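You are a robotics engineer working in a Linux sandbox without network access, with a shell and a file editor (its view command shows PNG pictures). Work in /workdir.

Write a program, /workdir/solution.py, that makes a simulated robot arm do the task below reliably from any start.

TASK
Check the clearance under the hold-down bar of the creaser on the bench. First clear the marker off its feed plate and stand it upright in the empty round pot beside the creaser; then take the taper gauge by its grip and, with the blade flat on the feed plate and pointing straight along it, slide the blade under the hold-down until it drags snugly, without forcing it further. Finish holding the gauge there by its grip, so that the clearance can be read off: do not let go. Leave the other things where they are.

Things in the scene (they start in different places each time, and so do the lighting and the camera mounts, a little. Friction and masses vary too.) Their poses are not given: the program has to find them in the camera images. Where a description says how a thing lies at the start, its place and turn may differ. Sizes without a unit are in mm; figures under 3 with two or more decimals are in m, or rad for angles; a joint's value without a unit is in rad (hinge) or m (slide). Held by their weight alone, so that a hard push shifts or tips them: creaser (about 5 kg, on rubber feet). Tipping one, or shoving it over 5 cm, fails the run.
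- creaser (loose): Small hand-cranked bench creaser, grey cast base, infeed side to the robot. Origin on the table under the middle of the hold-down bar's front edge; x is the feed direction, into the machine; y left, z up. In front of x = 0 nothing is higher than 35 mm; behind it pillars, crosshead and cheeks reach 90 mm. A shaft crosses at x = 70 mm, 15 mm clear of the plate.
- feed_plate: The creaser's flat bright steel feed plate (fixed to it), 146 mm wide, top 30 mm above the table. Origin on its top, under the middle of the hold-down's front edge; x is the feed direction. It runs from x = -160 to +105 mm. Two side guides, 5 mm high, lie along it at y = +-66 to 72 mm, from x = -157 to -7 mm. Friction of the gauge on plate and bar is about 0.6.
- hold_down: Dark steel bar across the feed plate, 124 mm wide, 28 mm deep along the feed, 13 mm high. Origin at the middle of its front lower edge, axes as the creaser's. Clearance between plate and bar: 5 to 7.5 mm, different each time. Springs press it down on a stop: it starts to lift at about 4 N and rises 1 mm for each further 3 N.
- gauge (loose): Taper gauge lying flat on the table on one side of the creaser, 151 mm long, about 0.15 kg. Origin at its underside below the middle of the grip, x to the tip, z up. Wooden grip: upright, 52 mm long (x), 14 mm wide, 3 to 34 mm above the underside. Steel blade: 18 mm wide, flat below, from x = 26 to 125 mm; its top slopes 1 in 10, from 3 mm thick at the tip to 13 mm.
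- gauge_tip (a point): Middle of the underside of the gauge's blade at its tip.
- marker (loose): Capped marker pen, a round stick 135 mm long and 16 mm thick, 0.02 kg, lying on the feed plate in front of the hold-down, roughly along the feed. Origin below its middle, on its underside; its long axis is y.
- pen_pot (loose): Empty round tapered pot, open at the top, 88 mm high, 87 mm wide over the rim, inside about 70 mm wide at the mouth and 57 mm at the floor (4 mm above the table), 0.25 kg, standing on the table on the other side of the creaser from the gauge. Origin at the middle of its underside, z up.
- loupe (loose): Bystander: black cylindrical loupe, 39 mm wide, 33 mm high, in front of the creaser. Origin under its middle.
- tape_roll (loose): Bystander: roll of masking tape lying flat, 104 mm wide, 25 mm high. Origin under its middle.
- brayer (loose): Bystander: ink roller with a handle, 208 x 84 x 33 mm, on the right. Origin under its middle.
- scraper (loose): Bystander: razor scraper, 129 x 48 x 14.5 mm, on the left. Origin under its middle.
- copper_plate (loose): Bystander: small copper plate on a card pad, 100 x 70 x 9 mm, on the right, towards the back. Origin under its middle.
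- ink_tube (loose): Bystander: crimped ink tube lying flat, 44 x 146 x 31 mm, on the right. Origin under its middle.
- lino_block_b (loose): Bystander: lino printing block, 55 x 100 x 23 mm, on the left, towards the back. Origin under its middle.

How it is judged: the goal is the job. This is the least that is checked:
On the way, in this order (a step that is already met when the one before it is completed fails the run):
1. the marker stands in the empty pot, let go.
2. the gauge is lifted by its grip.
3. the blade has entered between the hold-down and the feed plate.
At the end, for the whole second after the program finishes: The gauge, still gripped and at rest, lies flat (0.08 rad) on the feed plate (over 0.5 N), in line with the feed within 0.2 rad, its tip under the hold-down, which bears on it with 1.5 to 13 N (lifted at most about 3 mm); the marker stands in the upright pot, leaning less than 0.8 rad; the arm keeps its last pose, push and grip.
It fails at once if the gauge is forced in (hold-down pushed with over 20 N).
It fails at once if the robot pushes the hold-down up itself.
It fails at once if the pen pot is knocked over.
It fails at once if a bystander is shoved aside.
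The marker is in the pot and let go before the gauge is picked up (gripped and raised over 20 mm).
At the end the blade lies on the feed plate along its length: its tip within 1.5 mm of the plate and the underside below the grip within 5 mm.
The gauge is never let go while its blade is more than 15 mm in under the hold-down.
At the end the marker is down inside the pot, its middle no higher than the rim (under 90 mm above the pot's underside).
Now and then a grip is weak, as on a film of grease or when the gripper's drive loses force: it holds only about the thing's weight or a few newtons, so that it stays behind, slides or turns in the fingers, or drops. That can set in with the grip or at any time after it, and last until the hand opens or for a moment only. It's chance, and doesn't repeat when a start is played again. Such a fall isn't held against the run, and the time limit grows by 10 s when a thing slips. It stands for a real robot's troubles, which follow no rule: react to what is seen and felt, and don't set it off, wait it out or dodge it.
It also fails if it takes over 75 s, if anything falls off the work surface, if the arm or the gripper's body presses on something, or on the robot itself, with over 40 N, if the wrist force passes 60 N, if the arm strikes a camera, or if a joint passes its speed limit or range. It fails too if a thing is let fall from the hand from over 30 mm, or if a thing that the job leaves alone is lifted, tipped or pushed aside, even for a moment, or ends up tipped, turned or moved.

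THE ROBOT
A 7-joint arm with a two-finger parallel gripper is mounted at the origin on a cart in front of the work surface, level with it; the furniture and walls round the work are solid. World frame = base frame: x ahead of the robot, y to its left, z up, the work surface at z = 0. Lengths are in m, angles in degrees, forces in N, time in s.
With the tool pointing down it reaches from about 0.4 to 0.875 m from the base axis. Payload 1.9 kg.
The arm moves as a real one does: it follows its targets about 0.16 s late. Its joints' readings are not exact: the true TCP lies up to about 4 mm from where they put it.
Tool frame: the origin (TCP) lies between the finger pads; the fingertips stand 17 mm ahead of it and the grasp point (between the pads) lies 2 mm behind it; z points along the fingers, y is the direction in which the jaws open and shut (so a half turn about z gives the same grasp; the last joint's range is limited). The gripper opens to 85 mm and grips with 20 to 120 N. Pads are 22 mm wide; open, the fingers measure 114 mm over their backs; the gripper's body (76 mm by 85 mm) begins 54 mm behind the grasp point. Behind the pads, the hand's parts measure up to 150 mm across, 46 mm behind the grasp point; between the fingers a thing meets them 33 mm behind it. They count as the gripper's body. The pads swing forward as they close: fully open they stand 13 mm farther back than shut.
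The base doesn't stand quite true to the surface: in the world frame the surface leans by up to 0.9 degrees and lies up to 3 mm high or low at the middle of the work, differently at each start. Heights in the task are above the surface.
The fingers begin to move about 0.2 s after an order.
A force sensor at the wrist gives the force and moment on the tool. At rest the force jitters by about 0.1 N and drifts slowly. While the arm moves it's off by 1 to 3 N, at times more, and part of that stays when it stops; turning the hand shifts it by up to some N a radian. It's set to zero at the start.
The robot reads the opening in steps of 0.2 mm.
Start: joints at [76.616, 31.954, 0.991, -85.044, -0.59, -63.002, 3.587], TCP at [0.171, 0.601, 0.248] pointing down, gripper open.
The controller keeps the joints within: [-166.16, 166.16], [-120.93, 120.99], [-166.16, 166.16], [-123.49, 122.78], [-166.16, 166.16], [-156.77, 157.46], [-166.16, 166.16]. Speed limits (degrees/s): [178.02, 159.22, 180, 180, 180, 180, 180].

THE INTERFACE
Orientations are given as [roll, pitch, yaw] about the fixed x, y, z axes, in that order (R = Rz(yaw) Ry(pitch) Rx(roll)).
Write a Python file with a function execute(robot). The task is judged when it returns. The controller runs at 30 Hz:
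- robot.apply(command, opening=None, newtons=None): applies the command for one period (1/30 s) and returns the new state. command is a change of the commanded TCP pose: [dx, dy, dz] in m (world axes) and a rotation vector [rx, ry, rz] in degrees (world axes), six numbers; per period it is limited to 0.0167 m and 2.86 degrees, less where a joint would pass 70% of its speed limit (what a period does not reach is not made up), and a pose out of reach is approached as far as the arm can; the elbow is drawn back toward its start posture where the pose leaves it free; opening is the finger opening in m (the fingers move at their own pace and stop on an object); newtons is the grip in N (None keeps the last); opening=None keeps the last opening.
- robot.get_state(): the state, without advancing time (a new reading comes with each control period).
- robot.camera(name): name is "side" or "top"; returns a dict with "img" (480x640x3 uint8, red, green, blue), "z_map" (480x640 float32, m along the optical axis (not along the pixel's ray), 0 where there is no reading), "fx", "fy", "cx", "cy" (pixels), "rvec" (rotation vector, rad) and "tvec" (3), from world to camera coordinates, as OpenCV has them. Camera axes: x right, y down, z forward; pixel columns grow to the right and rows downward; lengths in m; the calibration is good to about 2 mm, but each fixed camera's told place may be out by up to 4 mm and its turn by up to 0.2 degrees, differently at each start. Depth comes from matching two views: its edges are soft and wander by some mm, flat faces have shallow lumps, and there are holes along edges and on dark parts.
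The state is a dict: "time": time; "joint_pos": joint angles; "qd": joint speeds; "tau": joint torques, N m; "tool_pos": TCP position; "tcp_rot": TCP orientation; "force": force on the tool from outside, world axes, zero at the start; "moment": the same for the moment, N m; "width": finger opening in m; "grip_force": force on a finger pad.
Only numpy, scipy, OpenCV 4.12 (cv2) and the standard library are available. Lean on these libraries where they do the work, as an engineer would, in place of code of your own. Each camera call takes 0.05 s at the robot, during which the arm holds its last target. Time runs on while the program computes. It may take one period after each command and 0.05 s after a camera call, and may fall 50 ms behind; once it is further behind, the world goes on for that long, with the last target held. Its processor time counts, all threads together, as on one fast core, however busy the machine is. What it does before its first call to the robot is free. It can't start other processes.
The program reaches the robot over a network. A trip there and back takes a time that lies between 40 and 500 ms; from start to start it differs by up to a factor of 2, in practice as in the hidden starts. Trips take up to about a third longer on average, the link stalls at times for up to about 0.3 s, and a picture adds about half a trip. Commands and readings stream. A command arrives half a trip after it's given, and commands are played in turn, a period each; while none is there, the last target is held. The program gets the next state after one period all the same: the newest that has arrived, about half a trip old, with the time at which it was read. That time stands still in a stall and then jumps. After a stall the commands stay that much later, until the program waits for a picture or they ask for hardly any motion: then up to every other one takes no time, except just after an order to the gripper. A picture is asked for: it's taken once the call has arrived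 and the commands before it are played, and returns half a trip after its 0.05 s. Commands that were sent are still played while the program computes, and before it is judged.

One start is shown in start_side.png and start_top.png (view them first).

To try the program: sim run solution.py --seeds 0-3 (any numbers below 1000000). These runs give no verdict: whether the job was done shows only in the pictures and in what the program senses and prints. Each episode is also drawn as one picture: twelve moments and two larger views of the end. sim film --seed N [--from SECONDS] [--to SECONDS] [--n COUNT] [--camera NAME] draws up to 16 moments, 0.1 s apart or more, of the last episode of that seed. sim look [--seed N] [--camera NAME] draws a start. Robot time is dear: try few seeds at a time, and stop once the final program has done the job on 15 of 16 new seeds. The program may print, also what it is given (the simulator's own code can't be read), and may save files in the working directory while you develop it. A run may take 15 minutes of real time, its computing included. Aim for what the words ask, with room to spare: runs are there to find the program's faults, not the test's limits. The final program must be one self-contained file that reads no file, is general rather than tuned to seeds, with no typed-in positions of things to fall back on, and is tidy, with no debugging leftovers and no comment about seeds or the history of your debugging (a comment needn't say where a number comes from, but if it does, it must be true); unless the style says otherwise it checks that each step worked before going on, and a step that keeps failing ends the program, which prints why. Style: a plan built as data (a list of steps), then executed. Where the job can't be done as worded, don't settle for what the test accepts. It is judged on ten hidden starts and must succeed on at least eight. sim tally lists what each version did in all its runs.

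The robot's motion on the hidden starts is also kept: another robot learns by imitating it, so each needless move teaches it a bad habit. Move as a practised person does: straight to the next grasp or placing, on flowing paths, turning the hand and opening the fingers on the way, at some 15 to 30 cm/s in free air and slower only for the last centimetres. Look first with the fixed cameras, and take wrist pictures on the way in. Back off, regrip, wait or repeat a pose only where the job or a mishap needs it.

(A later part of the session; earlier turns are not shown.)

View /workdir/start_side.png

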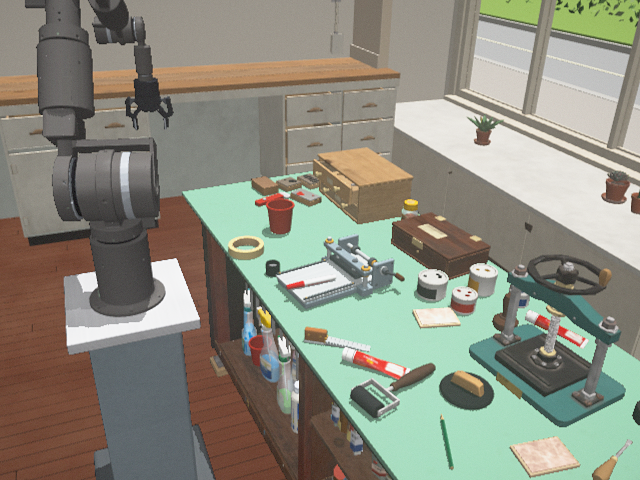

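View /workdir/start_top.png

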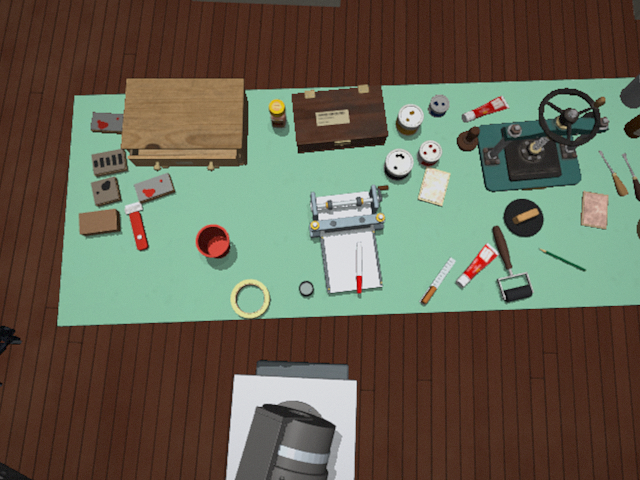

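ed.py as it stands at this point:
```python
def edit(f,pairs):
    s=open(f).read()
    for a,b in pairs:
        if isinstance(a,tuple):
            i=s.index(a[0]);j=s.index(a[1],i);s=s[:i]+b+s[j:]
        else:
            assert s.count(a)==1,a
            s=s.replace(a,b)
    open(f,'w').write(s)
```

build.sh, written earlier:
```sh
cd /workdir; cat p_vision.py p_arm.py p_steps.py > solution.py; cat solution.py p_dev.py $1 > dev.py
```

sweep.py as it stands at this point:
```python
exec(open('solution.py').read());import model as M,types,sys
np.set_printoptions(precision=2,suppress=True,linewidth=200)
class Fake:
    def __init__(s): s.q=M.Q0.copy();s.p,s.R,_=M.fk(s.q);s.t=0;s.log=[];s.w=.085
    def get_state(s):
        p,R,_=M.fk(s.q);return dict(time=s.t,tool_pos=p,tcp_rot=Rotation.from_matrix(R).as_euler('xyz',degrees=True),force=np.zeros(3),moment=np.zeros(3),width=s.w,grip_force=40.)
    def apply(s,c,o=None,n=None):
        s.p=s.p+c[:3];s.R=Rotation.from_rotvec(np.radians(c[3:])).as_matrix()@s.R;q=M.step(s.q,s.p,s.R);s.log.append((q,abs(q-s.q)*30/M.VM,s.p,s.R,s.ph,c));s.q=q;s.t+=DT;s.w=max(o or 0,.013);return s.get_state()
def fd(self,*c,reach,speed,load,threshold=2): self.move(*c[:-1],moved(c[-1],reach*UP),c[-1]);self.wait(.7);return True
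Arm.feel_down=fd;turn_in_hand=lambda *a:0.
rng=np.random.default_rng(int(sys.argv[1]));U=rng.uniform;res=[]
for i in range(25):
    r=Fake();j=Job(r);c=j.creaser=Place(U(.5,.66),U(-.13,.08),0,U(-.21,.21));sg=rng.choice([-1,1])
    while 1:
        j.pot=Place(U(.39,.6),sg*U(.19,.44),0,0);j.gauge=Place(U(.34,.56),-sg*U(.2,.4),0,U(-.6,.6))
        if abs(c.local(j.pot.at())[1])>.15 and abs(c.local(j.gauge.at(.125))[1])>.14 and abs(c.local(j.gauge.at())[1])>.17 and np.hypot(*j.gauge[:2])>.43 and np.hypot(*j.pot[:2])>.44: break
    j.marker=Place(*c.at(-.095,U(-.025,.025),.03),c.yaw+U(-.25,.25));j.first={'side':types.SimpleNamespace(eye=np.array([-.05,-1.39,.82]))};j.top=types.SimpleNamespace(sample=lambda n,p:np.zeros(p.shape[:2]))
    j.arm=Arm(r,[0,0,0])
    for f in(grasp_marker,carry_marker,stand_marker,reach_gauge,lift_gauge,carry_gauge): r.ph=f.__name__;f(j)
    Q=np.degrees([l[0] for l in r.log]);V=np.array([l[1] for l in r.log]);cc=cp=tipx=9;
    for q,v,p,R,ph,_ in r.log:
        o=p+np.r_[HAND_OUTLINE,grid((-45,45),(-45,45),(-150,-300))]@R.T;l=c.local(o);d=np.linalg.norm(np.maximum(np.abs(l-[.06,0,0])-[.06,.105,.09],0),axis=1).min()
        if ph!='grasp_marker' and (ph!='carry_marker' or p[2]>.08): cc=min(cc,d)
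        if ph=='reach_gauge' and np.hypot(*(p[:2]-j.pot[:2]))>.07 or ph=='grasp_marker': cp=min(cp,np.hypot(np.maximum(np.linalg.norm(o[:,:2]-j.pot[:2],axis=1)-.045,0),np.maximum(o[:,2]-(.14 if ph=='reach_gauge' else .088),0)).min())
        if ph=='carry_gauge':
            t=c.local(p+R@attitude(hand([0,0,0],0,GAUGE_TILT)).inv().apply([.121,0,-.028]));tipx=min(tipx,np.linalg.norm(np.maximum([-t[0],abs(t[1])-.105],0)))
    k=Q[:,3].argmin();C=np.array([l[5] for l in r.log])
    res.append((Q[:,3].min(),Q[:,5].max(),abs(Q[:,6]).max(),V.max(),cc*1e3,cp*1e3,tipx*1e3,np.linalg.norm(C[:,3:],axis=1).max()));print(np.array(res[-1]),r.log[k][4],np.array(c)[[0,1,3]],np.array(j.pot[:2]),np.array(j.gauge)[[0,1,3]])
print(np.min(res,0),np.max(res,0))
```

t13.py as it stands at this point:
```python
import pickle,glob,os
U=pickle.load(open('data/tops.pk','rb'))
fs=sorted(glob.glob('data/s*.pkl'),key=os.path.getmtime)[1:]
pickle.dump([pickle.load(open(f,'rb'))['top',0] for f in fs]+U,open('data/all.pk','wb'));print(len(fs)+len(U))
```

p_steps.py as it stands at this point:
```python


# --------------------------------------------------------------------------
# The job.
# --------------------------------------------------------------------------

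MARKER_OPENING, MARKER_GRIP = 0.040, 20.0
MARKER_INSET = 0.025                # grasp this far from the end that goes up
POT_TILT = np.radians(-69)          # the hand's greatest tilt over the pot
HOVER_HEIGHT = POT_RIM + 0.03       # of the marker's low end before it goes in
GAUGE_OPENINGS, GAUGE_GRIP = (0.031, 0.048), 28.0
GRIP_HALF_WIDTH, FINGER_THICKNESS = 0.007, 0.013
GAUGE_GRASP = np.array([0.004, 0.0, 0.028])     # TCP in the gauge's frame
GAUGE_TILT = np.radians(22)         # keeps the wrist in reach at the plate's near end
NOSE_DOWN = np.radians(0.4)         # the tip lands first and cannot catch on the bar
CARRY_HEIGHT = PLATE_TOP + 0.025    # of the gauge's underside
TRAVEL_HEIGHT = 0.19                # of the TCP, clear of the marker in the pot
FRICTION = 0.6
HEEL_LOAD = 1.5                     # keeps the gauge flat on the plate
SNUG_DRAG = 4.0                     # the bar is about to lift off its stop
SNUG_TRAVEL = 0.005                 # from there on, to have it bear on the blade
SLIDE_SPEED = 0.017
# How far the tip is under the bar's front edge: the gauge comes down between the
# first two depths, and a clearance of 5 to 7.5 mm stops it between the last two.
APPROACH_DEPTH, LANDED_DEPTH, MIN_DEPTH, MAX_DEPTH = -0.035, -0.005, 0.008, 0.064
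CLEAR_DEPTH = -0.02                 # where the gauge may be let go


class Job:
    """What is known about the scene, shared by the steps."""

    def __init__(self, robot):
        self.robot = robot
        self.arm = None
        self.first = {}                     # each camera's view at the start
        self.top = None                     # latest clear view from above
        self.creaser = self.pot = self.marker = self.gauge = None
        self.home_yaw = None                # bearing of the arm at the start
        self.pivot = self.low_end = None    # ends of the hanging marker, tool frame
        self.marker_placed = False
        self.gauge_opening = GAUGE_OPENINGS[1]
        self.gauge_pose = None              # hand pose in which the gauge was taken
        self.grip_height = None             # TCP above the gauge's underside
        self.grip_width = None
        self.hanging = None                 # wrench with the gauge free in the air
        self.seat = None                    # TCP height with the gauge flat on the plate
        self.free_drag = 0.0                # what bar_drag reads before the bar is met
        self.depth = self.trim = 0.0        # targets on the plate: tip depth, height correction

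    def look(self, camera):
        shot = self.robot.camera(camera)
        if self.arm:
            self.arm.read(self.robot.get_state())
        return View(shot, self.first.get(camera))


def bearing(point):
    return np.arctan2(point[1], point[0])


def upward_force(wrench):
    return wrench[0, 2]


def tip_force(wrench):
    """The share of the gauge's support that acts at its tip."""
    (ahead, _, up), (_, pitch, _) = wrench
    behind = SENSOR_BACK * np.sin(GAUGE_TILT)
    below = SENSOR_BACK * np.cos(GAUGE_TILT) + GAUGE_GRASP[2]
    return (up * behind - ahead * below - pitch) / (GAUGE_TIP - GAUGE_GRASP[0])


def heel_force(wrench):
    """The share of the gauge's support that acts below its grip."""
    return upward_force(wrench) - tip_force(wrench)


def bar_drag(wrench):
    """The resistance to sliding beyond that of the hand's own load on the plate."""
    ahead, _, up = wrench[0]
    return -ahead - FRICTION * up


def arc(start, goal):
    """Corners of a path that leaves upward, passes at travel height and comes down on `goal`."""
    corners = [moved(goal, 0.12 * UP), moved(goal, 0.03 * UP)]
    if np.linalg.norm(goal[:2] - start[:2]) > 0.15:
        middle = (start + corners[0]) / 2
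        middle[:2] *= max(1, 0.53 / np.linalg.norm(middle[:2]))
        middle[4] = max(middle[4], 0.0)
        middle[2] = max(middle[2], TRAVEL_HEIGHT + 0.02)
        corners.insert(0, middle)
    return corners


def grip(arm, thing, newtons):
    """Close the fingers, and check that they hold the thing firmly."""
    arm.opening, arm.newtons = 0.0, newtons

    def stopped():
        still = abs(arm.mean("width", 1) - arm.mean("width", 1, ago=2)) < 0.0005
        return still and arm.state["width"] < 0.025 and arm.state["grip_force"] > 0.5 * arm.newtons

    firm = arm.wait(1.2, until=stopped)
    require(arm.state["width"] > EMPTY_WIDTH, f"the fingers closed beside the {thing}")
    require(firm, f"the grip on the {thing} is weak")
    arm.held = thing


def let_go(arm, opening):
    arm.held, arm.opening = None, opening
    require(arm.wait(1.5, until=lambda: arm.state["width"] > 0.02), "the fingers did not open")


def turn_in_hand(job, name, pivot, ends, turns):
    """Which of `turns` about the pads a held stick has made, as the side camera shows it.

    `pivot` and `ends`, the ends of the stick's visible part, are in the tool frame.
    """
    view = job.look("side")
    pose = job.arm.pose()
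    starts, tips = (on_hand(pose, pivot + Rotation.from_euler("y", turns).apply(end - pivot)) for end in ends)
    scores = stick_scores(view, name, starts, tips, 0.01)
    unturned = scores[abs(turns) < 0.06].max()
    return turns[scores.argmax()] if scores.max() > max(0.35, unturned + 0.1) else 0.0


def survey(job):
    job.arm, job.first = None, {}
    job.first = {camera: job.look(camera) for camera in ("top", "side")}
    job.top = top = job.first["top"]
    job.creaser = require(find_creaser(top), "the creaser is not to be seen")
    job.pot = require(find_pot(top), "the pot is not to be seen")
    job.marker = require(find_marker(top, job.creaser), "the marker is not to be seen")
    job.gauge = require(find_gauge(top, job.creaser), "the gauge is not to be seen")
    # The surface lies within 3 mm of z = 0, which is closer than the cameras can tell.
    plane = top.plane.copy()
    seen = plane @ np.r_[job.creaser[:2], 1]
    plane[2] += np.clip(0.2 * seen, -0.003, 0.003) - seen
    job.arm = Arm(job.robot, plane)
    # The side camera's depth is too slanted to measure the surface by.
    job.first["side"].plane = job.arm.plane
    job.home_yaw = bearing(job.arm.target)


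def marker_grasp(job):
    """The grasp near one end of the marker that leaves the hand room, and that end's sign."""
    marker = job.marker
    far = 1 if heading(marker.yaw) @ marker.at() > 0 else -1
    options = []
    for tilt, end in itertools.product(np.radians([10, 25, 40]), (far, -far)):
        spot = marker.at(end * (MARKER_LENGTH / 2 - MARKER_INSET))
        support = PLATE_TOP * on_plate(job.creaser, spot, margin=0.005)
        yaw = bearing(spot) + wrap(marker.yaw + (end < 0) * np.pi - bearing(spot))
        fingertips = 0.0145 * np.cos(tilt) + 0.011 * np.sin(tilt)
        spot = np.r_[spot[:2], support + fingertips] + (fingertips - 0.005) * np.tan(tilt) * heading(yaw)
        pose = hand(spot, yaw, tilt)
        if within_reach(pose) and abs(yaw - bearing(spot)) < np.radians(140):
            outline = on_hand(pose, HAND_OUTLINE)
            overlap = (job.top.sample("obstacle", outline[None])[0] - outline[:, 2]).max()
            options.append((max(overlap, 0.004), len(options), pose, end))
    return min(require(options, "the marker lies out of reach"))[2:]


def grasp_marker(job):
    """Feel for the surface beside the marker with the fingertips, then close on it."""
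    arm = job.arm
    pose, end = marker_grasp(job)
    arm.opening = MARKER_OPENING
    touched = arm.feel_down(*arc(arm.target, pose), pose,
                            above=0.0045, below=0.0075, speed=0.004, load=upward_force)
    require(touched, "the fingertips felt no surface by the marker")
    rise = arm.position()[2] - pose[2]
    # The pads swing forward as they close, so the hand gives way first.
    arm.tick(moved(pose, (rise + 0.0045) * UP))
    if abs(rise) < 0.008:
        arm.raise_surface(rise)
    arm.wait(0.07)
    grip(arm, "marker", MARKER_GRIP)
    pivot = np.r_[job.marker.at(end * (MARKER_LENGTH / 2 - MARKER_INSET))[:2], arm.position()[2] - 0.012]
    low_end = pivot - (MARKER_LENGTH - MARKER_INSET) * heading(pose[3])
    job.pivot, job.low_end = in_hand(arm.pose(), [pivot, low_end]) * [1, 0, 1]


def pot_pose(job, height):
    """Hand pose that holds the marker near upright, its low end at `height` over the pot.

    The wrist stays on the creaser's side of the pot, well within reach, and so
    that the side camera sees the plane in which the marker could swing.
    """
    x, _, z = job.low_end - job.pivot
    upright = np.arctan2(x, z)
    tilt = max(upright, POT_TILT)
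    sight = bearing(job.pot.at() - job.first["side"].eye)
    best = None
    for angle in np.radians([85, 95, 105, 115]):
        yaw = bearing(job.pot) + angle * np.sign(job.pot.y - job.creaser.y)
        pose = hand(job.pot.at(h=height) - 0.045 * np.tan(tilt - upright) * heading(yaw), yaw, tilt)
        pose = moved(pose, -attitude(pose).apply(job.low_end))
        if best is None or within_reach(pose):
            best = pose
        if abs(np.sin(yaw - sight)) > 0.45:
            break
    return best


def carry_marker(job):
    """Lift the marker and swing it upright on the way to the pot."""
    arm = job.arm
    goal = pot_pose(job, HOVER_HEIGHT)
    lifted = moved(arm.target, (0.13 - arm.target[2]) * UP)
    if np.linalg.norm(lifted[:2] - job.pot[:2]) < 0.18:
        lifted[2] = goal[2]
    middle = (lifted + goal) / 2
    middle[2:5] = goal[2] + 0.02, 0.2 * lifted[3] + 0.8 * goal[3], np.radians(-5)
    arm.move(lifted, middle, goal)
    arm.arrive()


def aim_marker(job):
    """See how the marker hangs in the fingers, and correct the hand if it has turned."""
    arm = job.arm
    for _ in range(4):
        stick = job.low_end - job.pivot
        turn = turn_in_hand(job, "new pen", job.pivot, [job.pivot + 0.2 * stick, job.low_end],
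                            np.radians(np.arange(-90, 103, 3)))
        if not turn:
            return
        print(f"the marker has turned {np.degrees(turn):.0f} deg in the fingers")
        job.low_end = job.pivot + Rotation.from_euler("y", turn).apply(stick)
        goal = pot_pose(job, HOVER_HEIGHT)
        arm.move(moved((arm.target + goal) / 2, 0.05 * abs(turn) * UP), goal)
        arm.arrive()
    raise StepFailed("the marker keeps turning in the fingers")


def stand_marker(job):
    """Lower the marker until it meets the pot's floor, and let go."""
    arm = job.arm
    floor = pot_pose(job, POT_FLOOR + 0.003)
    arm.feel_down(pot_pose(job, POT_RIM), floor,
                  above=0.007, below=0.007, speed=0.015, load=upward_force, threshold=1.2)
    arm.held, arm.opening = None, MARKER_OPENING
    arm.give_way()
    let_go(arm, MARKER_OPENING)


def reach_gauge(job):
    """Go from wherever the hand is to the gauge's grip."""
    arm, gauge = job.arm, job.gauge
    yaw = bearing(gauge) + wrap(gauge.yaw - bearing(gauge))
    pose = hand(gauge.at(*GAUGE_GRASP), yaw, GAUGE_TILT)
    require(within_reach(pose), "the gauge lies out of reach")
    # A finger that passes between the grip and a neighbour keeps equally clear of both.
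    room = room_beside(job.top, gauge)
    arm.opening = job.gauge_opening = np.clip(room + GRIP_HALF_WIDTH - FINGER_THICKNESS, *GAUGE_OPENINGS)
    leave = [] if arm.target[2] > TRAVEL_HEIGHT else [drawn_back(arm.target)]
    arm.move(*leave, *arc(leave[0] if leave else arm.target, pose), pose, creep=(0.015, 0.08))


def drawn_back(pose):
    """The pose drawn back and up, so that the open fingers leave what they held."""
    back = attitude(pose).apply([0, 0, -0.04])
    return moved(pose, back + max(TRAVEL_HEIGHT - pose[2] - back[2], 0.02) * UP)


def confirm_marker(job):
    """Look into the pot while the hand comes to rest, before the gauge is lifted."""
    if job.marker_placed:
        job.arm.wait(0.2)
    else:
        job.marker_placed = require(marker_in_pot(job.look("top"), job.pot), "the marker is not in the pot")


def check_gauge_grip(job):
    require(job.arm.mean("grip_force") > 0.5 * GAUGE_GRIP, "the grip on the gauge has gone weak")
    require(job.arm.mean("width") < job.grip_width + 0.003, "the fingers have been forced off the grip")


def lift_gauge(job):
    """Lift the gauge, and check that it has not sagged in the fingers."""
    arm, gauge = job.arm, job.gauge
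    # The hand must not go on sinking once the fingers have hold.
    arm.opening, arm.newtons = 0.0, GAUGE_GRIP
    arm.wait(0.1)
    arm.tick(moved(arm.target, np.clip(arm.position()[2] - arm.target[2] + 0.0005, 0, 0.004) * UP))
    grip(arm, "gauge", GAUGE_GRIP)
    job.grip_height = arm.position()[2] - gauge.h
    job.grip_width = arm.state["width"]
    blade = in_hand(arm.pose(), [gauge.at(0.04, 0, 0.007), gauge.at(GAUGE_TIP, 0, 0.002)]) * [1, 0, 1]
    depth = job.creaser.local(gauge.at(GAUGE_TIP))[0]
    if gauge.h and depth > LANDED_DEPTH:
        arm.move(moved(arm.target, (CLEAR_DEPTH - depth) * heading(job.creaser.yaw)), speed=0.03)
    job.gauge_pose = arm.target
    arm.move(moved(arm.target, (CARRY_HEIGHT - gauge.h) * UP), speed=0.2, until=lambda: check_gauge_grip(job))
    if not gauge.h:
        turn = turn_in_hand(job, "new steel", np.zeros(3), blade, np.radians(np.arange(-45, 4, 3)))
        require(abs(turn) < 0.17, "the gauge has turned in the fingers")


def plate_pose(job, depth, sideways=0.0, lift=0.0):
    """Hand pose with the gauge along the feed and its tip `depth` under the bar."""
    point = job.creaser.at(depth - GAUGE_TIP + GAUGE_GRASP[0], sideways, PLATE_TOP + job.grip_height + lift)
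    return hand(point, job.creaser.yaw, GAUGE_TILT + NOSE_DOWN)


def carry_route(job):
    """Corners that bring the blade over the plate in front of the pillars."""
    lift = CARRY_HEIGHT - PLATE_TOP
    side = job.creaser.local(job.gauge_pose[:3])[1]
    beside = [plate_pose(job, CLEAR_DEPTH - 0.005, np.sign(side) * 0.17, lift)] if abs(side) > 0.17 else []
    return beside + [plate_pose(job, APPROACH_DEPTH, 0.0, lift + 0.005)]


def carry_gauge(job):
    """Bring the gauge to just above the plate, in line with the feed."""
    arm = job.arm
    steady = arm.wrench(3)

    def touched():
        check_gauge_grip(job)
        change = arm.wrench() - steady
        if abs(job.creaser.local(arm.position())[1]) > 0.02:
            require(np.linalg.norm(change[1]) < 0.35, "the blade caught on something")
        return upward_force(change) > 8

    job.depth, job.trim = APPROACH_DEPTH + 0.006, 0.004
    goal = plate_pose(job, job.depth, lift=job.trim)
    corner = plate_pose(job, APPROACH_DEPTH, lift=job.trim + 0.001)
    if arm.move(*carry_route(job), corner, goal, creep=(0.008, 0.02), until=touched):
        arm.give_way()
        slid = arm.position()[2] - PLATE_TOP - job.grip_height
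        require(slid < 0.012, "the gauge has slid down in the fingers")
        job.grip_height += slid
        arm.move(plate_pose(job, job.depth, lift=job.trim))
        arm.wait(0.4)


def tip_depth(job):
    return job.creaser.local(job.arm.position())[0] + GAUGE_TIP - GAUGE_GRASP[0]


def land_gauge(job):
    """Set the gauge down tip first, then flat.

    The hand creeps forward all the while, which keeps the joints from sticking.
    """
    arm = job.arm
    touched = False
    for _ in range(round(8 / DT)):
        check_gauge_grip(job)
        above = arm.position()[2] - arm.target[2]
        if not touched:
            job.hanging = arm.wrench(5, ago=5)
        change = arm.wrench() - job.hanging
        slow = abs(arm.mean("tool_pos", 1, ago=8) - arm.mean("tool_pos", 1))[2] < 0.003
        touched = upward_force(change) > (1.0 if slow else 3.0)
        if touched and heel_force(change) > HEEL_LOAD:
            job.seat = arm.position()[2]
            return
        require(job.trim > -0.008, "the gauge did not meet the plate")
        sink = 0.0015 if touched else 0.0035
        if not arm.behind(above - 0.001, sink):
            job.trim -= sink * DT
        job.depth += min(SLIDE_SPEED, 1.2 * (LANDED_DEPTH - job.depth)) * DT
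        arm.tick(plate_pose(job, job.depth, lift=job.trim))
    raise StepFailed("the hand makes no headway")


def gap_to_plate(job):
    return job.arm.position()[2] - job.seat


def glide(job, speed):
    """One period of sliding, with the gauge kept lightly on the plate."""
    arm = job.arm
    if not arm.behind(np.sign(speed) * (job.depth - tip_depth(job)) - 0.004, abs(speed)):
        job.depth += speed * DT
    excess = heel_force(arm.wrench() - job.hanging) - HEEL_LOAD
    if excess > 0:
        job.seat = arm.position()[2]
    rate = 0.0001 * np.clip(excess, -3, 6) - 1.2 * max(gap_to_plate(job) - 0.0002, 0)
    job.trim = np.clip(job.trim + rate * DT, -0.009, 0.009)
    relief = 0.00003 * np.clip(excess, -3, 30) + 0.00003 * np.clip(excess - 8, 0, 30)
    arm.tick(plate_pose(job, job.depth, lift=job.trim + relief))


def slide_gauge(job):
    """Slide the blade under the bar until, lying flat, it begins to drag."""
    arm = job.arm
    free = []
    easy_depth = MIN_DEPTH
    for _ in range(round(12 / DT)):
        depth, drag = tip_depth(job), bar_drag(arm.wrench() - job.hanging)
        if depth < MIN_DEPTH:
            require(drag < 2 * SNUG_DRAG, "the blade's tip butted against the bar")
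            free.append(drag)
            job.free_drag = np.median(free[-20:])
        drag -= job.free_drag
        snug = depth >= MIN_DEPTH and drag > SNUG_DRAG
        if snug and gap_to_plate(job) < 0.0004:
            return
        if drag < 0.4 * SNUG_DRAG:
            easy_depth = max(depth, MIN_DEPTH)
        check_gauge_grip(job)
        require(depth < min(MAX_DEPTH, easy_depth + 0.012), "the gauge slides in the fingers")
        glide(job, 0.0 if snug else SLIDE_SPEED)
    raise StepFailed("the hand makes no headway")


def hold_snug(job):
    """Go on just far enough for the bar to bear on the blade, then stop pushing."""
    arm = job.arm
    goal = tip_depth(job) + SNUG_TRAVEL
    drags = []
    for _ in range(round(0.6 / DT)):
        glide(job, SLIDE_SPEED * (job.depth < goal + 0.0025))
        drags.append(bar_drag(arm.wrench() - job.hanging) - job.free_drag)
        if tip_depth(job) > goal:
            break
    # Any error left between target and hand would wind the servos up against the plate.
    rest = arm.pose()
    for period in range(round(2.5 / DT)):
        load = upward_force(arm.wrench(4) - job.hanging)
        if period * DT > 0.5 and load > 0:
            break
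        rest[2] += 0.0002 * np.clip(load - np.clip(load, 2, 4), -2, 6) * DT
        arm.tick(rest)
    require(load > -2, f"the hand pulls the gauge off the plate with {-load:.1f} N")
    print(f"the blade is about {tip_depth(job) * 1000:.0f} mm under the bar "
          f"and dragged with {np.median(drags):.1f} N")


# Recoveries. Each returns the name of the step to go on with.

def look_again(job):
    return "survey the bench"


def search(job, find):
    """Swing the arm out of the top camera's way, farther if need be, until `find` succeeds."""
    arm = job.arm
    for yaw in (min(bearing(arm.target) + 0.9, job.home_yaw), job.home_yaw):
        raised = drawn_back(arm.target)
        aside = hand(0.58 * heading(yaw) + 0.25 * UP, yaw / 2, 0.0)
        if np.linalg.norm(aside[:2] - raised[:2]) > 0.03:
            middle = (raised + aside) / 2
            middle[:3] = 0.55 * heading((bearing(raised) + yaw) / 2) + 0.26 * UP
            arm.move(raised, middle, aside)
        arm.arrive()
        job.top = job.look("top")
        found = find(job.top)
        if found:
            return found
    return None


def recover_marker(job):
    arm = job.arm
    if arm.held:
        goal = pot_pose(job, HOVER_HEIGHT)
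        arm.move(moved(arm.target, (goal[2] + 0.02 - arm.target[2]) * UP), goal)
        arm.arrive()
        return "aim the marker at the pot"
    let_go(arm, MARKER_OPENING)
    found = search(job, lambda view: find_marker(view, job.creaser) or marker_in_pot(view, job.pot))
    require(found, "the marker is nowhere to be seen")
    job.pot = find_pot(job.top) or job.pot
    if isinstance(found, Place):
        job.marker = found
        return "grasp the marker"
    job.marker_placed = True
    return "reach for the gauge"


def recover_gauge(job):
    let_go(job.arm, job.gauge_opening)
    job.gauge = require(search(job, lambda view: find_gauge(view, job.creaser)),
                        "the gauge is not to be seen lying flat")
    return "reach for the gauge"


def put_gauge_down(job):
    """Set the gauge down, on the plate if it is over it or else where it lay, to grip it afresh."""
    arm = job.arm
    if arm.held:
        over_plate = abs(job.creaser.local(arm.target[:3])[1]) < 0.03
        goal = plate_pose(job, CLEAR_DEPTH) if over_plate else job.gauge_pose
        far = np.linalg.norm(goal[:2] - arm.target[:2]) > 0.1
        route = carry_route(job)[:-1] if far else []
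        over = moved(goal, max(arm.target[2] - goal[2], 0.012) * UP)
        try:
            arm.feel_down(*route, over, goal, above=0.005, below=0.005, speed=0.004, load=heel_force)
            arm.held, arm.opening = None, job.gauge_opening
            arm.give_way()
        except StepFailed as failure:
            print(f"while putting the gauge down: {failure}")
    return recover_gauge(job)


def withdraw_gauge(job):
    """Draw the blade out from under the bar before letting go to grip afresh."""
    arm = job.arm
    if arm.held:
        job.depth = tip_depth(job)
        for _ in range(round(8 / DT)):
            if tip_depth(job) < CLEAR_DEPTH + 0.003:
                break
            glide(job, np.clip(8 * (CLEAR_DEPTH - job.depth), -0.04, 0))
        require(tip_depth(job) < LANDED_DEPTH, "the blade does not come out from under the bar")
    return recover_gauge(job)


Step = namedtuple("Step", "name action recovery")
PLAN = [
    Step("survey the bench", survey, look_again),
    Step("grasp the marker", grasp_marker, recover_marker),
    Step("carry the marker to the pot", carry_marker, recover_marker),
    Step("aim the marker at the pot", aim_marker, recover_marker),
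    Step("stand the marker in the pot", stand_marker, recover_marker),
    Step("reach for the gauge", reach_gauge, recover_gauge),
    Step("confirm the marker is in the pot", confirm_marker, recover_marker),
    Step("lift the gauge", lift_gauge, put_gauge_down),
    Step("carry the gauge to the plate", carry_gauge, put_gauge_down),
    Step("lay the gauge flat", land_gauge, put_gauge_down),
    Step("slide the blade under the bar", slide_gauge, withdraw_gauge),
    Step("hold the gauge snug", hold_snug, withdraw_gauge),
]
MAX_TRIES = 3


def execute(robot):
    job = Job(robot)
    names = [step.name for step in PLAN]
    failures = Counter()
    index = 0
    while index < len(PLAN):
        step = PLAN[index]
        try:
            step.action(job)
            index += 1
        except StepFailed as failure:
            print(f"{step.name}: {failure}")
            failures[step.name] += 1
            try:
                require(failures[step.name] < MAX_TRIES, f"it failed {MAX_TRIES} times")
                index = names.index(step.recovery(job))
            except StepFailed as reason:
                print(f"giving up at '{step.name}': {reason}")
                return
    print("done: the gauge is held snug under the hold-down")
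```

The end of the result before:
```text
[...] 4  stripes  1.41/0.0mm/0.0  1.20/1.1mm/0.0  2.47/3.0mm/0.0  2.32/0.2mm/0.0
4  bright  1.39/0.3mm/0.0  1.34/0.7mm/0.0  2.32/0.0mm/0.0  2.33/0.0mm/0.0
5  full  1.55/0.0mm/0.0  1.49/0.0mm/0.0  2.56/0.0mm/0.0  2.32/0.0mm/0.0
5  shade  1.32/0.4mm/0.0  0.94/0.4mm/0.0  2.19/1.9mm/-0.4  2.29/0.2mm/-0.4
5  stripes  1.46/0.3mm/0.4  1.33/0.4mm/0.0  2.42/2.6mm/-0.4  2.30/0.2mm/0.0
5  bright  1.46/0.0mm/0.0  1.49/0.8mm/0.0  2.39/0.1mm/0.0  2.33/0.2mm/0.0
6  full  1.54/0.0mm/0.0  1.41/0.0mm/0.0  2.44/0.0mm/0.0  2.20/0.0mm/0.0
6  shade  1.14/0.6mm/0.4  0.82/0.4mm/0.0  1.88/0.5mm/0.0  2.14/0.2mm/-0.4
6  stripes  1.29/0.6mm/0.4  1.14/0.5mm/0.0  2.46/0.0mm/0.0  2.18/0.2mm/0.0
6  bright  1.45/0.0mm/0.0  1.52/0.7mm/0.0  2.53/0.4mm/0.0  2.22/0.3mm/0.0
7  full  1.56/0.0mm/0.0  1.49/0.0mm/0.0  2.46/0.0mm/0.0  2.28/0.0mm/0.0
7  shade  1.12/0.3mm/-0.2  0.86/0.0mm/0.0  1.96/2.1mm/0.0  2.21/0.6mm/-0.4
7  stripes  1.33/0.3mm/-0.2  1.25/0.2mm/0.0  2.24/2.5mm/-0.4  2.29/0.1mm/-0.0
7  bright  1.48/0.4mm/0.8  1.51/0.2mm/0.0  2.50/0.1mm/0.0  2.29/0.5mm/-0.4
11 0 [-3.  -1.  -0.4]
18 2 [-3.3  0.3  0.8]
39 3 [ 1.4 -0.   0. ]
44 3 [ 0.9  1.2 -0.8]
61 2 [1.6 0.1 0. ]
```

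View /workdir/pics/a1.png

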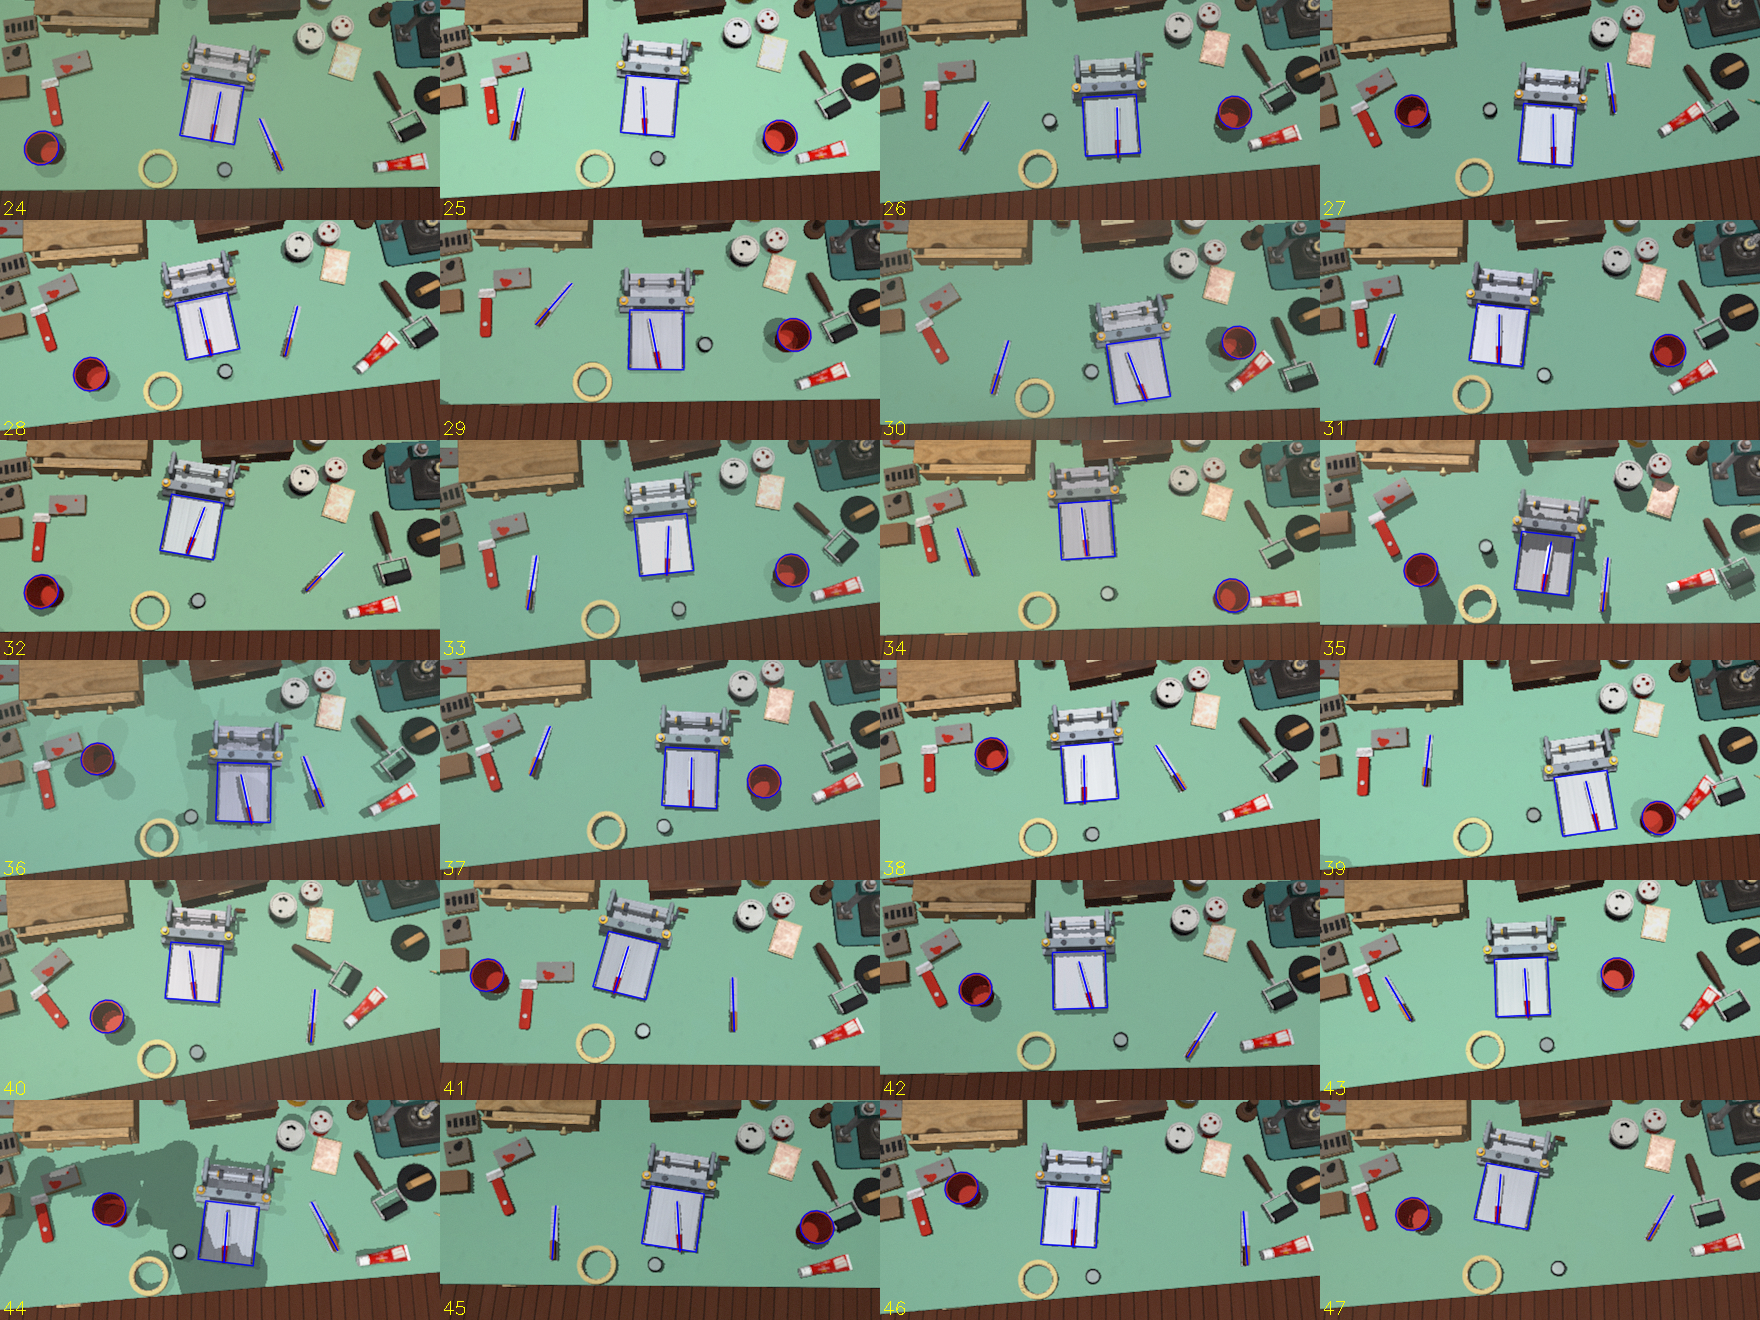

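```bash
cd /workdir && cat > sweep2.py <<'E'
src=open('sweep.py').read().split('rng=np')[0].replace('reach,speed,load','above,below,speed,load').replace('reach*UP','above*UP');exec(src)
import pickle
res=[];idx=list(map(int,sys.argv[1:]))
for i,shot in enumerate(pickle.load(open('data/all.pk','rb'))):
    if idx and i not in idx: continue
    v=View(shot);r=Fake();j=Job(r);c=j.creaser=find_creaser(v);j.pot=find_pot(v);j.gauge=find_gauge(v,c);j.marker=find_marker(v,c);j.top=v
    j.first={'side':types.SimpleNamespace(eye=np.array([-.05,-1.39,.82]))};j.arm=Arm(r,[0,0,0])
    try:
        for f in(grasp_marker,carry_marker,stand_marker,reach_gauge,lift_gauge,carry_gauge): r.ph=f.__name__;f(j)
    except StepFailed as e: print(i,'FAIL',r.ph,e);continue
    # obstacles other than the marker, gauge, pot and plate, from the depth picture
    C=v.cloud[v.valid&(cv2.erode(v.height,np.ones((2,2)))>.012)].astype(float);C=C[(C[:,0]>.25)&(C[:,0]<1)&(abs(C[:,1])<.75)&(C[:,2]<.3)]
    lg=j.gauge.local(C);lc=c.local(C)
    C=C[~((lg[:,0]>-.045)&(lg[:,0]<.13)&(abs(lg[:,1])<.026))&~((lc[:,0]>-.18)&(lc[:,0]<-.012)&(abs(lc[:,1])<.09))&(np.linalg.norm(C[:,:2]-j.pot[:2],axis=1)>.06)]
    from scipy.spatial import cKDTree;K=cKDTree(C)
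    Q=np.degrees([l[0] for l in r.log]);V=np.array([l[1] for l in r.log]);cc=cp=tipx=ob=gb=9;obph=''
    G=attitude(hand([0,0,0],0,GAUGE_TILT)).inv().apply(grid(range(-26,126,10),(-9,9),[0]).tolist()+[[.125,0,0]]-GAUGE_GRASP)
    for q,_,p,R,ph,_ in r.log:
        o=p+np.r_[HAND_OUTLINE,grid((-45,45),(-45,45),(-150,-220,-300))]@R.T;l=c.local(o);d=np.linalg.norm(np.maximum(np.abs(l-[.06,0,0])-[.06,.105,.09],0),axis=1).min()
        if ph!='grasp_marker' and (ph!='carry_marker' or p[2]>.08):
            cc=min(cc,d);e=K.query(o[8:])[0].min()
            if e<ob: ob,obph=e,ph
        if ph=='reach_gauge' and np.hypot(*(p[:2]-j.pot[:2]))>.07 or ph in('grasp_marker','carry_gauge'): cp=min(cp,np.hypot(np.maximum(np.linalg.norm(o[:,:2]-j.pot[:2],axis=1)-.045,0),np.maximum(o[:,2]-(.088 if ph=='grasp_marker' else .14),0)).min())
        if ph=='carry_gauge':
            g=p+G@R.T;t=c.local(g);tipx=min(tipx,np.linalg.norm(np.maximum(np.c_[-t[:,0],abs(t[:,1])-.105],0),axis=1).min())
            if abs(t[-1,1])>.03: gb=min(gb,K.query(g)[0].min())
    res.append((Q[:,3].min(),Q[:,5].max(),abs(Q[:,6]).max(),V.max(),cc*1e3,cp*1e3,tipx*1e3,ob*1e3,gb*1e3))
    print(i,np.round(res[-1],1),obph[:9],'g',np.round(c.local([j.gauge.at(),j.gauge.at(.125)])[:,:2].ravel()*1e3),'pot',np.array(j.pot[:2]),'open',round(float(j.gauge_opening)*1e3))
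print('q4 q6 q7 v hand-creaser hand-pot blade-creaser hand-obst blade-obst');print(np.min(res,0),np.max(res,0))
E
python3 sweep2.py
```

```text
0 [-110.1  -46.5  140.1    0.4   34.5   36.    29.2   40.3   26.6] carry_mar g [-271.  400. -147.  384.] pot [ 0.38 -0.33] open 48
1 [-113.5  -37.6  131.8    0.4   36.7   36.6   27.3   36.8   25.6] reach_gau g [-60. 321.  45. 387.] pot [ 0.41 -0.45] open 48
2 [-119.   -41.9  149.5    0.5   28.3   39.4   27.6   38.2   29.2] carry_mar g [ -94. -203.   22. -250.] pot [0.36 0.29] open 48
3 [-105.4  -47.1  132.7    0.5   22.3   47.3   26.9   35.7   30. ] carry_mar g [ -89. -197.   35. -180.] pot [0.52 0.3 ] open 48
4 [-108.8  -47.6  134.6    0.4   26.2   39.8   26.7   38.1   31.6] carry_mar g [-69. 278.  40. 218.] pot [ 0.56 -0.34] open 48
5 [-107.9  -46.7  137.3    0.4   28.2   39.2   29.2   35.    25.2] carry_mar g [-159.  293.  -48.  236.] pot [ 0.57 -0.25] open 48
6 [-109.4  -45.5  136.6    0.4   26.8   41.6   29.2   41.8   32.6] stand_mar g [-218.  396.  -94.  414.] pot [ 0.58 -0.23] open 48
7 [-115.5  -43.1  141.1    0.5   41.    40.    29.2   20.4   28.7] reach_gau g [-177. -267.  -65. -321.] pot [0.4  0.34] open 48
8 [-117.3  -42.8  136.1    0.4   18.3   41.9   28.6   30.5   25.4] carry_mar g [-103.  341.   21.  351.] pot [ 0.58 -0.25] open 48
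9 [-107.1  -45.1  135.2    0.5   30.4   47.7   29.2   41.6   29.1] carry_mar g [-189. -178.  -64. -185.] pot [0.52 0.25] open 48
10 [-111.2  -42.4  126.     0.4   33.9   45.8   28.4   23.2   29.5] stand_mar g [-116. -225.    9. -229.] pot [0.59 0.29] open 48
11 [-109.8  -45.3  137.1    0.4   37.5   39.5   29.2   47.8   31.7] carry_mar g [-146.  305.  -22.  320.] pot [ 0.48 -0.38] open 48
12 [-103.7  -45.6  133.9    0.4   31.1   42.8    0.    36.4    8.6] lift_gaug g [-93. 150.  27. 185.] pot [ 0.56 -0.36] open 48
13 [-109.   -46.5  140.8    0.4   36.8   47.    29.2   50.    32.1] carry_mar g [-158.  234.  -33.  236.] pot [ 0.38 -0.31] open 48
14 [-111.6  -44.5  144.6    0.6   29.5   49.2   26.1   36.6   27.8] carry_mar g [ -83. -180.   40. -159.] pot [0.46 0.2 ] open 48
15 [-105.1  -44.7  125.3    0.5   37.3   45.6   29.2   19.1   28. ] stand_mar g [-150. -249.  -25. -255.] pot [0.56 0.33] open 48
16 [-112.4  -46.3  142.8    0.5   25.1   39.4   29.2   35.6   30. ] carry_mar g [-146. -393.  -22. -390.] pot [0.36 0.36] open 48
17 [-117.1  -40.4  138.6    0.4   21.    47.6   26.2   31.1   28.1] stand_mar g [-45. 308.  79. 299.] pot [ 0.5  -0.28] open 48
18 [-112.   -42.2  130.2    0.5   37.8   44.9   28.8   22.2   26.1] stand_mar g [-123. -206.  -27. -287.] pot [0.59 0.21] open 48
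19 [-107.3  -46.   131.3    0.4   28.9   37.2   29.2   38.8   27.4] carry_mar g [-225. -390. -101. -405.] pot [0.41 0.44] open 48
20 [-109.3  -44.   134.9    0.4   38.    41.7   27.4   47.8   29. ] carry_mar g [-73. 266.  29. 339.] pot [ 0.52 -0.38] open 48
21 [-112.   -43.7  138.6    0.4   34.9   45.8   29.2   42.9   26.6] reach_gau g [-223.  220. -105.  259.] pot [ 0.52 -0.28] open 38
22 [-108.2  -45.4  129.5    0.5   30.6   47.2   29.2   38.7   30.5] stand_mar g [-152. -321.  -35. -365.] pot [0.56 0.26] open 48
23 [-109.1  -45.3  143.4    0.4   34.6   45.4   26.6   47.8   26.8] carry_mar g [-78. 257.  30. 194.] pot [ 0.42 -0.2 ] open 48
24 [-112.6  -41.3  137.     0.5   35.2   49.6   29.2   43.    26.3] carry_mar g [-182. -193.  -74. -131.] pot [0.37 0.41] open 48
25 [-108.5  -46.6  137.3    0.4   33.3   44.    29.2   34.1   28.4] reach_gau g [-178.  366.  -53.  364.] pot [ 0.43 -0.35] open 40
26 [-115.8  -42.5  136.6    0.4   38.3   39.    28.5   48.    30.4] carry_mar g [-101.  393.   10.  335.] pot [ 0.48 -0.39] open 48
27 [-112.5  -42.1  133.8    0.5    0.    48.    18.6   15.8   28.9] reach_gau g [  22. -174.  146. -156.] pot [0.52 0.28] open 48
28 [-112.6  -42.9  144.5    0.5   34.8   46.    29.2   41.2   28.6] carry_mar g [-181. -201.  -70. -259.] pot [0.39 0.31] open 48
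29 [-115.6  -42.3  136.1    0.4   26.8   39.2   24.7   38.2   22.5] carry_mar g [-22. 309.  81. 239.] pot [ 0.49 -0.38] open 48
30 [-122.7  -36.8  134.7    0.4   31.5   37.5   27.2   35.2   25.8] reach_gau g [-64. 379.  54. 336.] pot [ 0.5  -0.39] open 48
31 [-107.6  -47.5  134.9    0.4   29.5   41.3   29.2   30.5   26.3] reach_gau g [-174.  321.  -50.  305.] pot [ 0.47 -0.39] open 32
32 [-113.7  -40.4  137.3    0.5   28.3   40.4   29.2   37.4   31.9] carry_mar g [-176. -344.  -74. -415.] pot [0.37 0.4 ] open 48
33 [-109.5  -46.   136.7    0.4   32.5   43.9   29.2   41.3   28.8] carry_mar g [-192.  372.  -69.  351.] pot [ 0.44 -0.37] open 48
34 [-112.2  -42.2  138.     0.4   29.5   44.6   29.2   39.4   32.7] carry_mar g [-162.  323.  -43.  363.] pot [ 0.4  -0.38] open 48
35 [-114.8  -44.5  145.3    0.5   29.6   46.    29.2   40.3   32.2] carry_mar g [-163. -167.  -38. -171.] pot [0.41 0.27] open 48
36 [-108.7  -42.   129.7    0.5   28.6   47.    26.7   34.8   23.5] carry_mar g [ -87. -207.   31. -168.] pot [0.56 0.29] open 48
37 [-110.   -45.9  140.8    0.4   34.5   43.2   28.    45.1   26.8] carry_mar g [-75. 430.  47. 404.] pot [ 0.46 -0.28] open 48
38 [-103.6  -47.7  130.1    0.5   38.3   47.2   28.6   36.2   30.7] reach_gau g [-127. -246.  -12. -197.] pot [0.57 0.24] open 48
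39 [-119.2  -41.   137.4    0.4   30.9   46.    24.1   46.4   28.7] carry_mar g [ 53. 421. 176. 401.] pot [ 0.39 -0.35] open 48
40 [-110.6  -44.6  141.7    0.5   23.5   48.1   29.2   35.7   29.4] carry_mar g [-221. -328.  -97. -337.] pot [0.46 0.24] open 48
41 [-106.4  -44.7  126.     0.5   38.7   46.8   29.2   43.7   29.9] stand_mar g [-159. -313.  -37. -287.] pot [0.48 0.42] open 48
42 [-110.   -42.   135.8    0.5   27.2   48.2   29.2   33.9   25.7] carry_mar g [-278. -295. -178. -370.] pot [0.49 0.29] open 48
43 [-109.   -44.6  139.7    0.4   38.    44.4   29.    48.6   32.8] carry_mar g [-136.  317.  -30.  383.] pot [ 0.53 -0.22] open 48
44 [-110.4  -43.3  137.8    0.5   30.6   49.    26.7   43.9   31.4] carry_mar g [ -69. -278.   40. -217.] pot [0.51 0.23] open 48
45 [-112.5  -43.4  132.     0.4   33.7   40.9   29.2   41.1   28.1] reach_gau g [-212.  304.  -89.  326.] pot [ 0.49 -0.43] open 48
46 [-104.9  -47.1  125.1    0.5   33.    36.5   29.2    9.3   29.4] stand_mar g [-155. -472.  -30. -471.] pot [0.57 0.32] open 32
47 [-109.7  -42.1  132.9    0.5   27.6   48.4   28.9   36.9   29.3] carry_mar g [-102. -404.   15. -450.] pot [0.5  0.31] open 48
48 [-112.8  -42.2  129.5    0.5   34.    47.3   28.2   39.5   28.8] carry_mar g [-102. -274.   19. -305.] pot [0.54 0.31] open 48
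49 [-120.2  -40.3  139.8    0.4   35.1   46.8   28.    35.3   26.1] reach_gau g [-92. 294.  24. 249.] pot [ 0.47 -0.29] open 48
50 [-112.   -42.   117.8    0.5   28.3   44.3   27.8    4.7   30.8] stand_mar g [ -93. -226.   29. -254.] pot [0.58 0.43] open 48
51 [-110.   -42.   129.9    0.5   32.6   47.5   28.1   46.3   30.4] carry_mar g [ -86. -295.   33. -333.] pot [0.5  0.36] open 48
52 [-107.8  -42.4  129.9    0.5   35.1   46.6   28.    44.5   29.7] carry_mar g [ -94. -238.   26. -275.] pot [0.53 0.32] open 48
53 [-113.7  -41.4  137.4    0.6   28.1   49.1   25.8   39.5   28.9] carry_mar g [ -51. -289.   55. -224.] pot [0.52 0.22] open 48
54 [-108.7  -46.2  144.2    0.4   34.3   35.3   27.4   43.7   31.1] carry_mar g [-77. 316.  42. 280.] pot [ 0.4  -0.22] open 48
55 [-109.5  -44.4  128.5    0.5   29.8   47.    29.2   34.4   30.2] stand_mar g [-149. -239.  -28. -270.] pot [0.55 0.31] open 48
56 [-111.1  -44.3  144.2    0.6   34.4   46.2   29.2   48.6   33.6] carry_mar g [-223. -325.  -99. -339.] pot [0.44 0.24] open 48
57 [-109.3  -43.5  138.5    0.5   25.3   46.9   29.2   35.8   29.6] carry_mar g [-278. -260. -170. -324.] pot [0.52 0.19] open 48
58 [-112.6  -43.4  139.     0.4   30.5   40.4   29.2   35.7   24.6] carry_mar g [-179.  419.  -74.  486.] pot [ 0.47 -0.34] open 48
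59 [-113.3  -43.7  137.7    0.4   32.2   45.    27.6   38.3   30.3] reach_gau g [-68. 416.  54. 392.] pot [ 0.44 -0.34] open 48
60 [-111.   -45.   138.2    0.4   32.    46.8   29.2   31.3   32.1] reach_gau g [-195.  218.  -79.  169.] pot [ 0.55 -0.22] open 42
61 [-110.3  -43.   139.5    0.5   30.6   47.9   29.2   38.7   25.8] carry_mar g [-240.  214. -137.  286.] pot [ 0.54 -0.24] open 48
62 [-111.3  -44.4  135.5    0.4   30.4   38.    29.2   46.1   29.1] carry_mar g [-288.  335. -179.  397.] pot [ 0.52 -0.37] open 48
63 [-110.7  -44.8  139.3    0.4   28.6   45.5   29.2   42.6   30.3] carry_mar g [-224.  224. -104.  260.] pot [ 0.41 -0.33] open 48
64 [-106.8  -45.6  136.9    0.4   41.1   41.5   29.2   46.7   27.2] carry_mar g [-149.  262.  -29.  296.] pot [ 0.52 -0.34] open 48
65 [-106.4  -48.7  138.4    0.4   38.8   40.1   29.2   47.3   31.2] carry_mar g [-200.  204.  -80.  171.] pot [ 0.52 -0.31] open 48
66 [-116.6  -42.3  139.6    0.4   27.5   46.7   26.6   39.3   29.4] carry_mar g [-44. 335.  79. 358.] pot [ 0.46 -0.33] open 48
67 [-112.9  -40.5  135.     0.5   24.7   48.3   25.7   38.1   23.9] carry_mar g [ -46. -262.   79. -257.] pot [0.55 0.21] open 48
68 [-111.   -45.6  144.2    0.6   31.6   47.5   28.7   42.3   29.4] carry_mar g [-125. -286.   -5. -251.] pot [0.43 0.24] open 48
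69 [-110.   -45.9  140.8    0.4   34.5   43.2   28.    45.1   26.8] carry_mar g [-75. 430.  47. 404.] pot [ 0.46 -0.28] open 48
q4 q6 q7 v hand-creaser hand-pot blade-creaser hand-obst blade-obst
[-122.67  -48.74  117.84    0.36    0.     35.32    0.      4.74    8.58] [-103.59  -36.8   149.54    0.58   41.06   49.56   29.25   49.98   33.6 ]
```

```bash
cd /workdir && python3 - <<'E'
from ed import edit
edit('p_steps.py',[('''    beside = [plate_pose(job, CLEAR_DEPTH - 0.005, np.sign(side) * 0.17, lift)] if abs(side) > 0.17 else []
    return beside + [plate_pose(job, APPROACH_DEPTH, 0.0, lift + 0.005)]
''','''    beside = plate_pose(job, CLEAR_DEPTH - 0.005, np.clip(side, -0.17, 0.17), lift)
    over = plate_pose(job, APPROACH_DEPTH, 0.0, lift + 0.005)
    return [beside, over] if abs(side) > PLATE_HALF_WIDTH else [over]
''')])
s=open('sweep2.py').read()
s=s.replace("if e<ob: ob,obph=e,ph","if e<ob: ob,obph=e,ph;dd,ii=K.query(o[8:]);k=dd.argmin();info=((o[8+k]-p)@R*1e3,o[8+k]*1e3,C[ii[k]]*1e3,c.local(C[ii[k]])*1e3)")
s=s.replace("print('q4 q6","    if idx: print('    ',*np.round(info))\nprint('q4 q6")
open('sweep2.py','w').write(s)
E
sh build.sh; python3 sweep2.py 12 35 27 50 46 7 15 18 10 41; for s in 310 311 312 325 326 327; do sim look --seed $s --camera top; done; ls -t pics | head -6
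```

```text
7 [-115.5  -43.1  141.1    0.5   41.    40.    29.2   20.4   28.7] reach_gau g [-177. -267.  -65. -321.] pot [0.4  0.34] open 48
     [ 15.  50. -25.] [ 376. -433.   45.] [ 382. -445.   30.] [-168. -336.   30.]
10 [-111.2  -42.4  126.     0.4   33.9   45.8   28.4   23.2   29.5] stand_mar g [-116. -225.    9. -229.] pot [0.59 0.29] open 48
     [ -45.   45. -150.] [684. 163. 131.] [698. 180. 125.] [185. 309. 125.]
12 [-103.7  -45.6  133.9    0.4   31.1   42.8   23.3   36.4   27. ] lift_gaug g [-93. 150.  27. 185.] pot [ 0.56 -0.36] open 48
     [ 15.  70. -48.] [574.  98.  74.] [610.  94.  75.] [-3. 87. 75.]
15 [-105.1  -44.7  125.3    0.5   37.3   45.6   29.2   19.1   28. ] stand_mar g [-150. -249.  -25. -255.] pot [0.56 0.33] open 48
     [ -45.   45. -150.] [670. 211. 131.] [688. 215. 126.] [ 83. 178. 126.]
18 [-112.   -42.2  130.2    0.5   37.8   44.9   28.8   22.2   26.1] stand_mar g [-123. -206.  -27. -287.] pot [0.59 0.21] open 48
     [-15.  70. -48.] [665. 181. 122.] [687. 187. 122.] [178. 247. 122.]
27 [-112.5  -42.1  133.8    0.5    0.    48.    18.6   15.8   28.9] reach_gau g [  22. -174.  146. -156.] pot [0.52 0.28] open 48
     [-15. -70. -48.] [ 528. -195.   78.] [ 529. -181.   71.] [ 19. -90.  71.]
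35 [-114.8  -44.5  145.3    0.5   29.6   46.    29.2   40.3   30.4] carry_mar g [-163. -167.  -38. -171.] pot [0.41 0.27] open 48
     [ 15. -50. -25.] [523.  -5. 104.] [554. -14.  80.] [ 5. 36. 80.]
41 [-106.4  -44.7  126.     0.5   38.7   46.8   29.2   43.7   29.9] stand_mar g [-159. -313.  -37. -287.] pot [0.48 0.42] open 48
     [ -45.   45. -220.] [649. 266. 156.] [678. 263. 123.] [  8. 210. 123.]
46 [-104.9  -47.1  125.1    0.5   33.    36.5   29.2    9.3   29.4] stand_mar g [-155. -472.  -30. -471.] pot [0.57 0.32] open 32
     [ -45.   45. -150.] [677. 198. 131.] [685. 201. 126.] [ 85. 172. 126.]
50 [-112.   -42.   117.8    0.5   28.3   44.3   27.8    4.7   30.8] stand_mar g [ -93. -226.   29. -254.] pot [0.58 0.43] open 48
     [ -45.   45. -220.] [730. 262. 156.] [731. 258. 154.] [145. 338. 154.]
q4 q6 q7 v hand-creaser hand-pot blade-creaser hand-obst blade-obst
[-115.54  -47.12  117.84    0.44    0.     36.49   18.65    4.74   26.08] [-103.71  -41.95  145.28    0.54   41.     48.03   29.25   43.73   30.79]
picture: /workdir/pics/look_4.png
picture: /workdir/pics/look_5.png
picture: /workdir/pics/look_6.png
picture: /workdir/pics/look_7.png
picture: /workdir/pics/look_8.png
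picture: /workdir/pics/look_9.png
look_9.png
look_8.png
look_7.png
look_6.png
look_5.png
look_4.png
```

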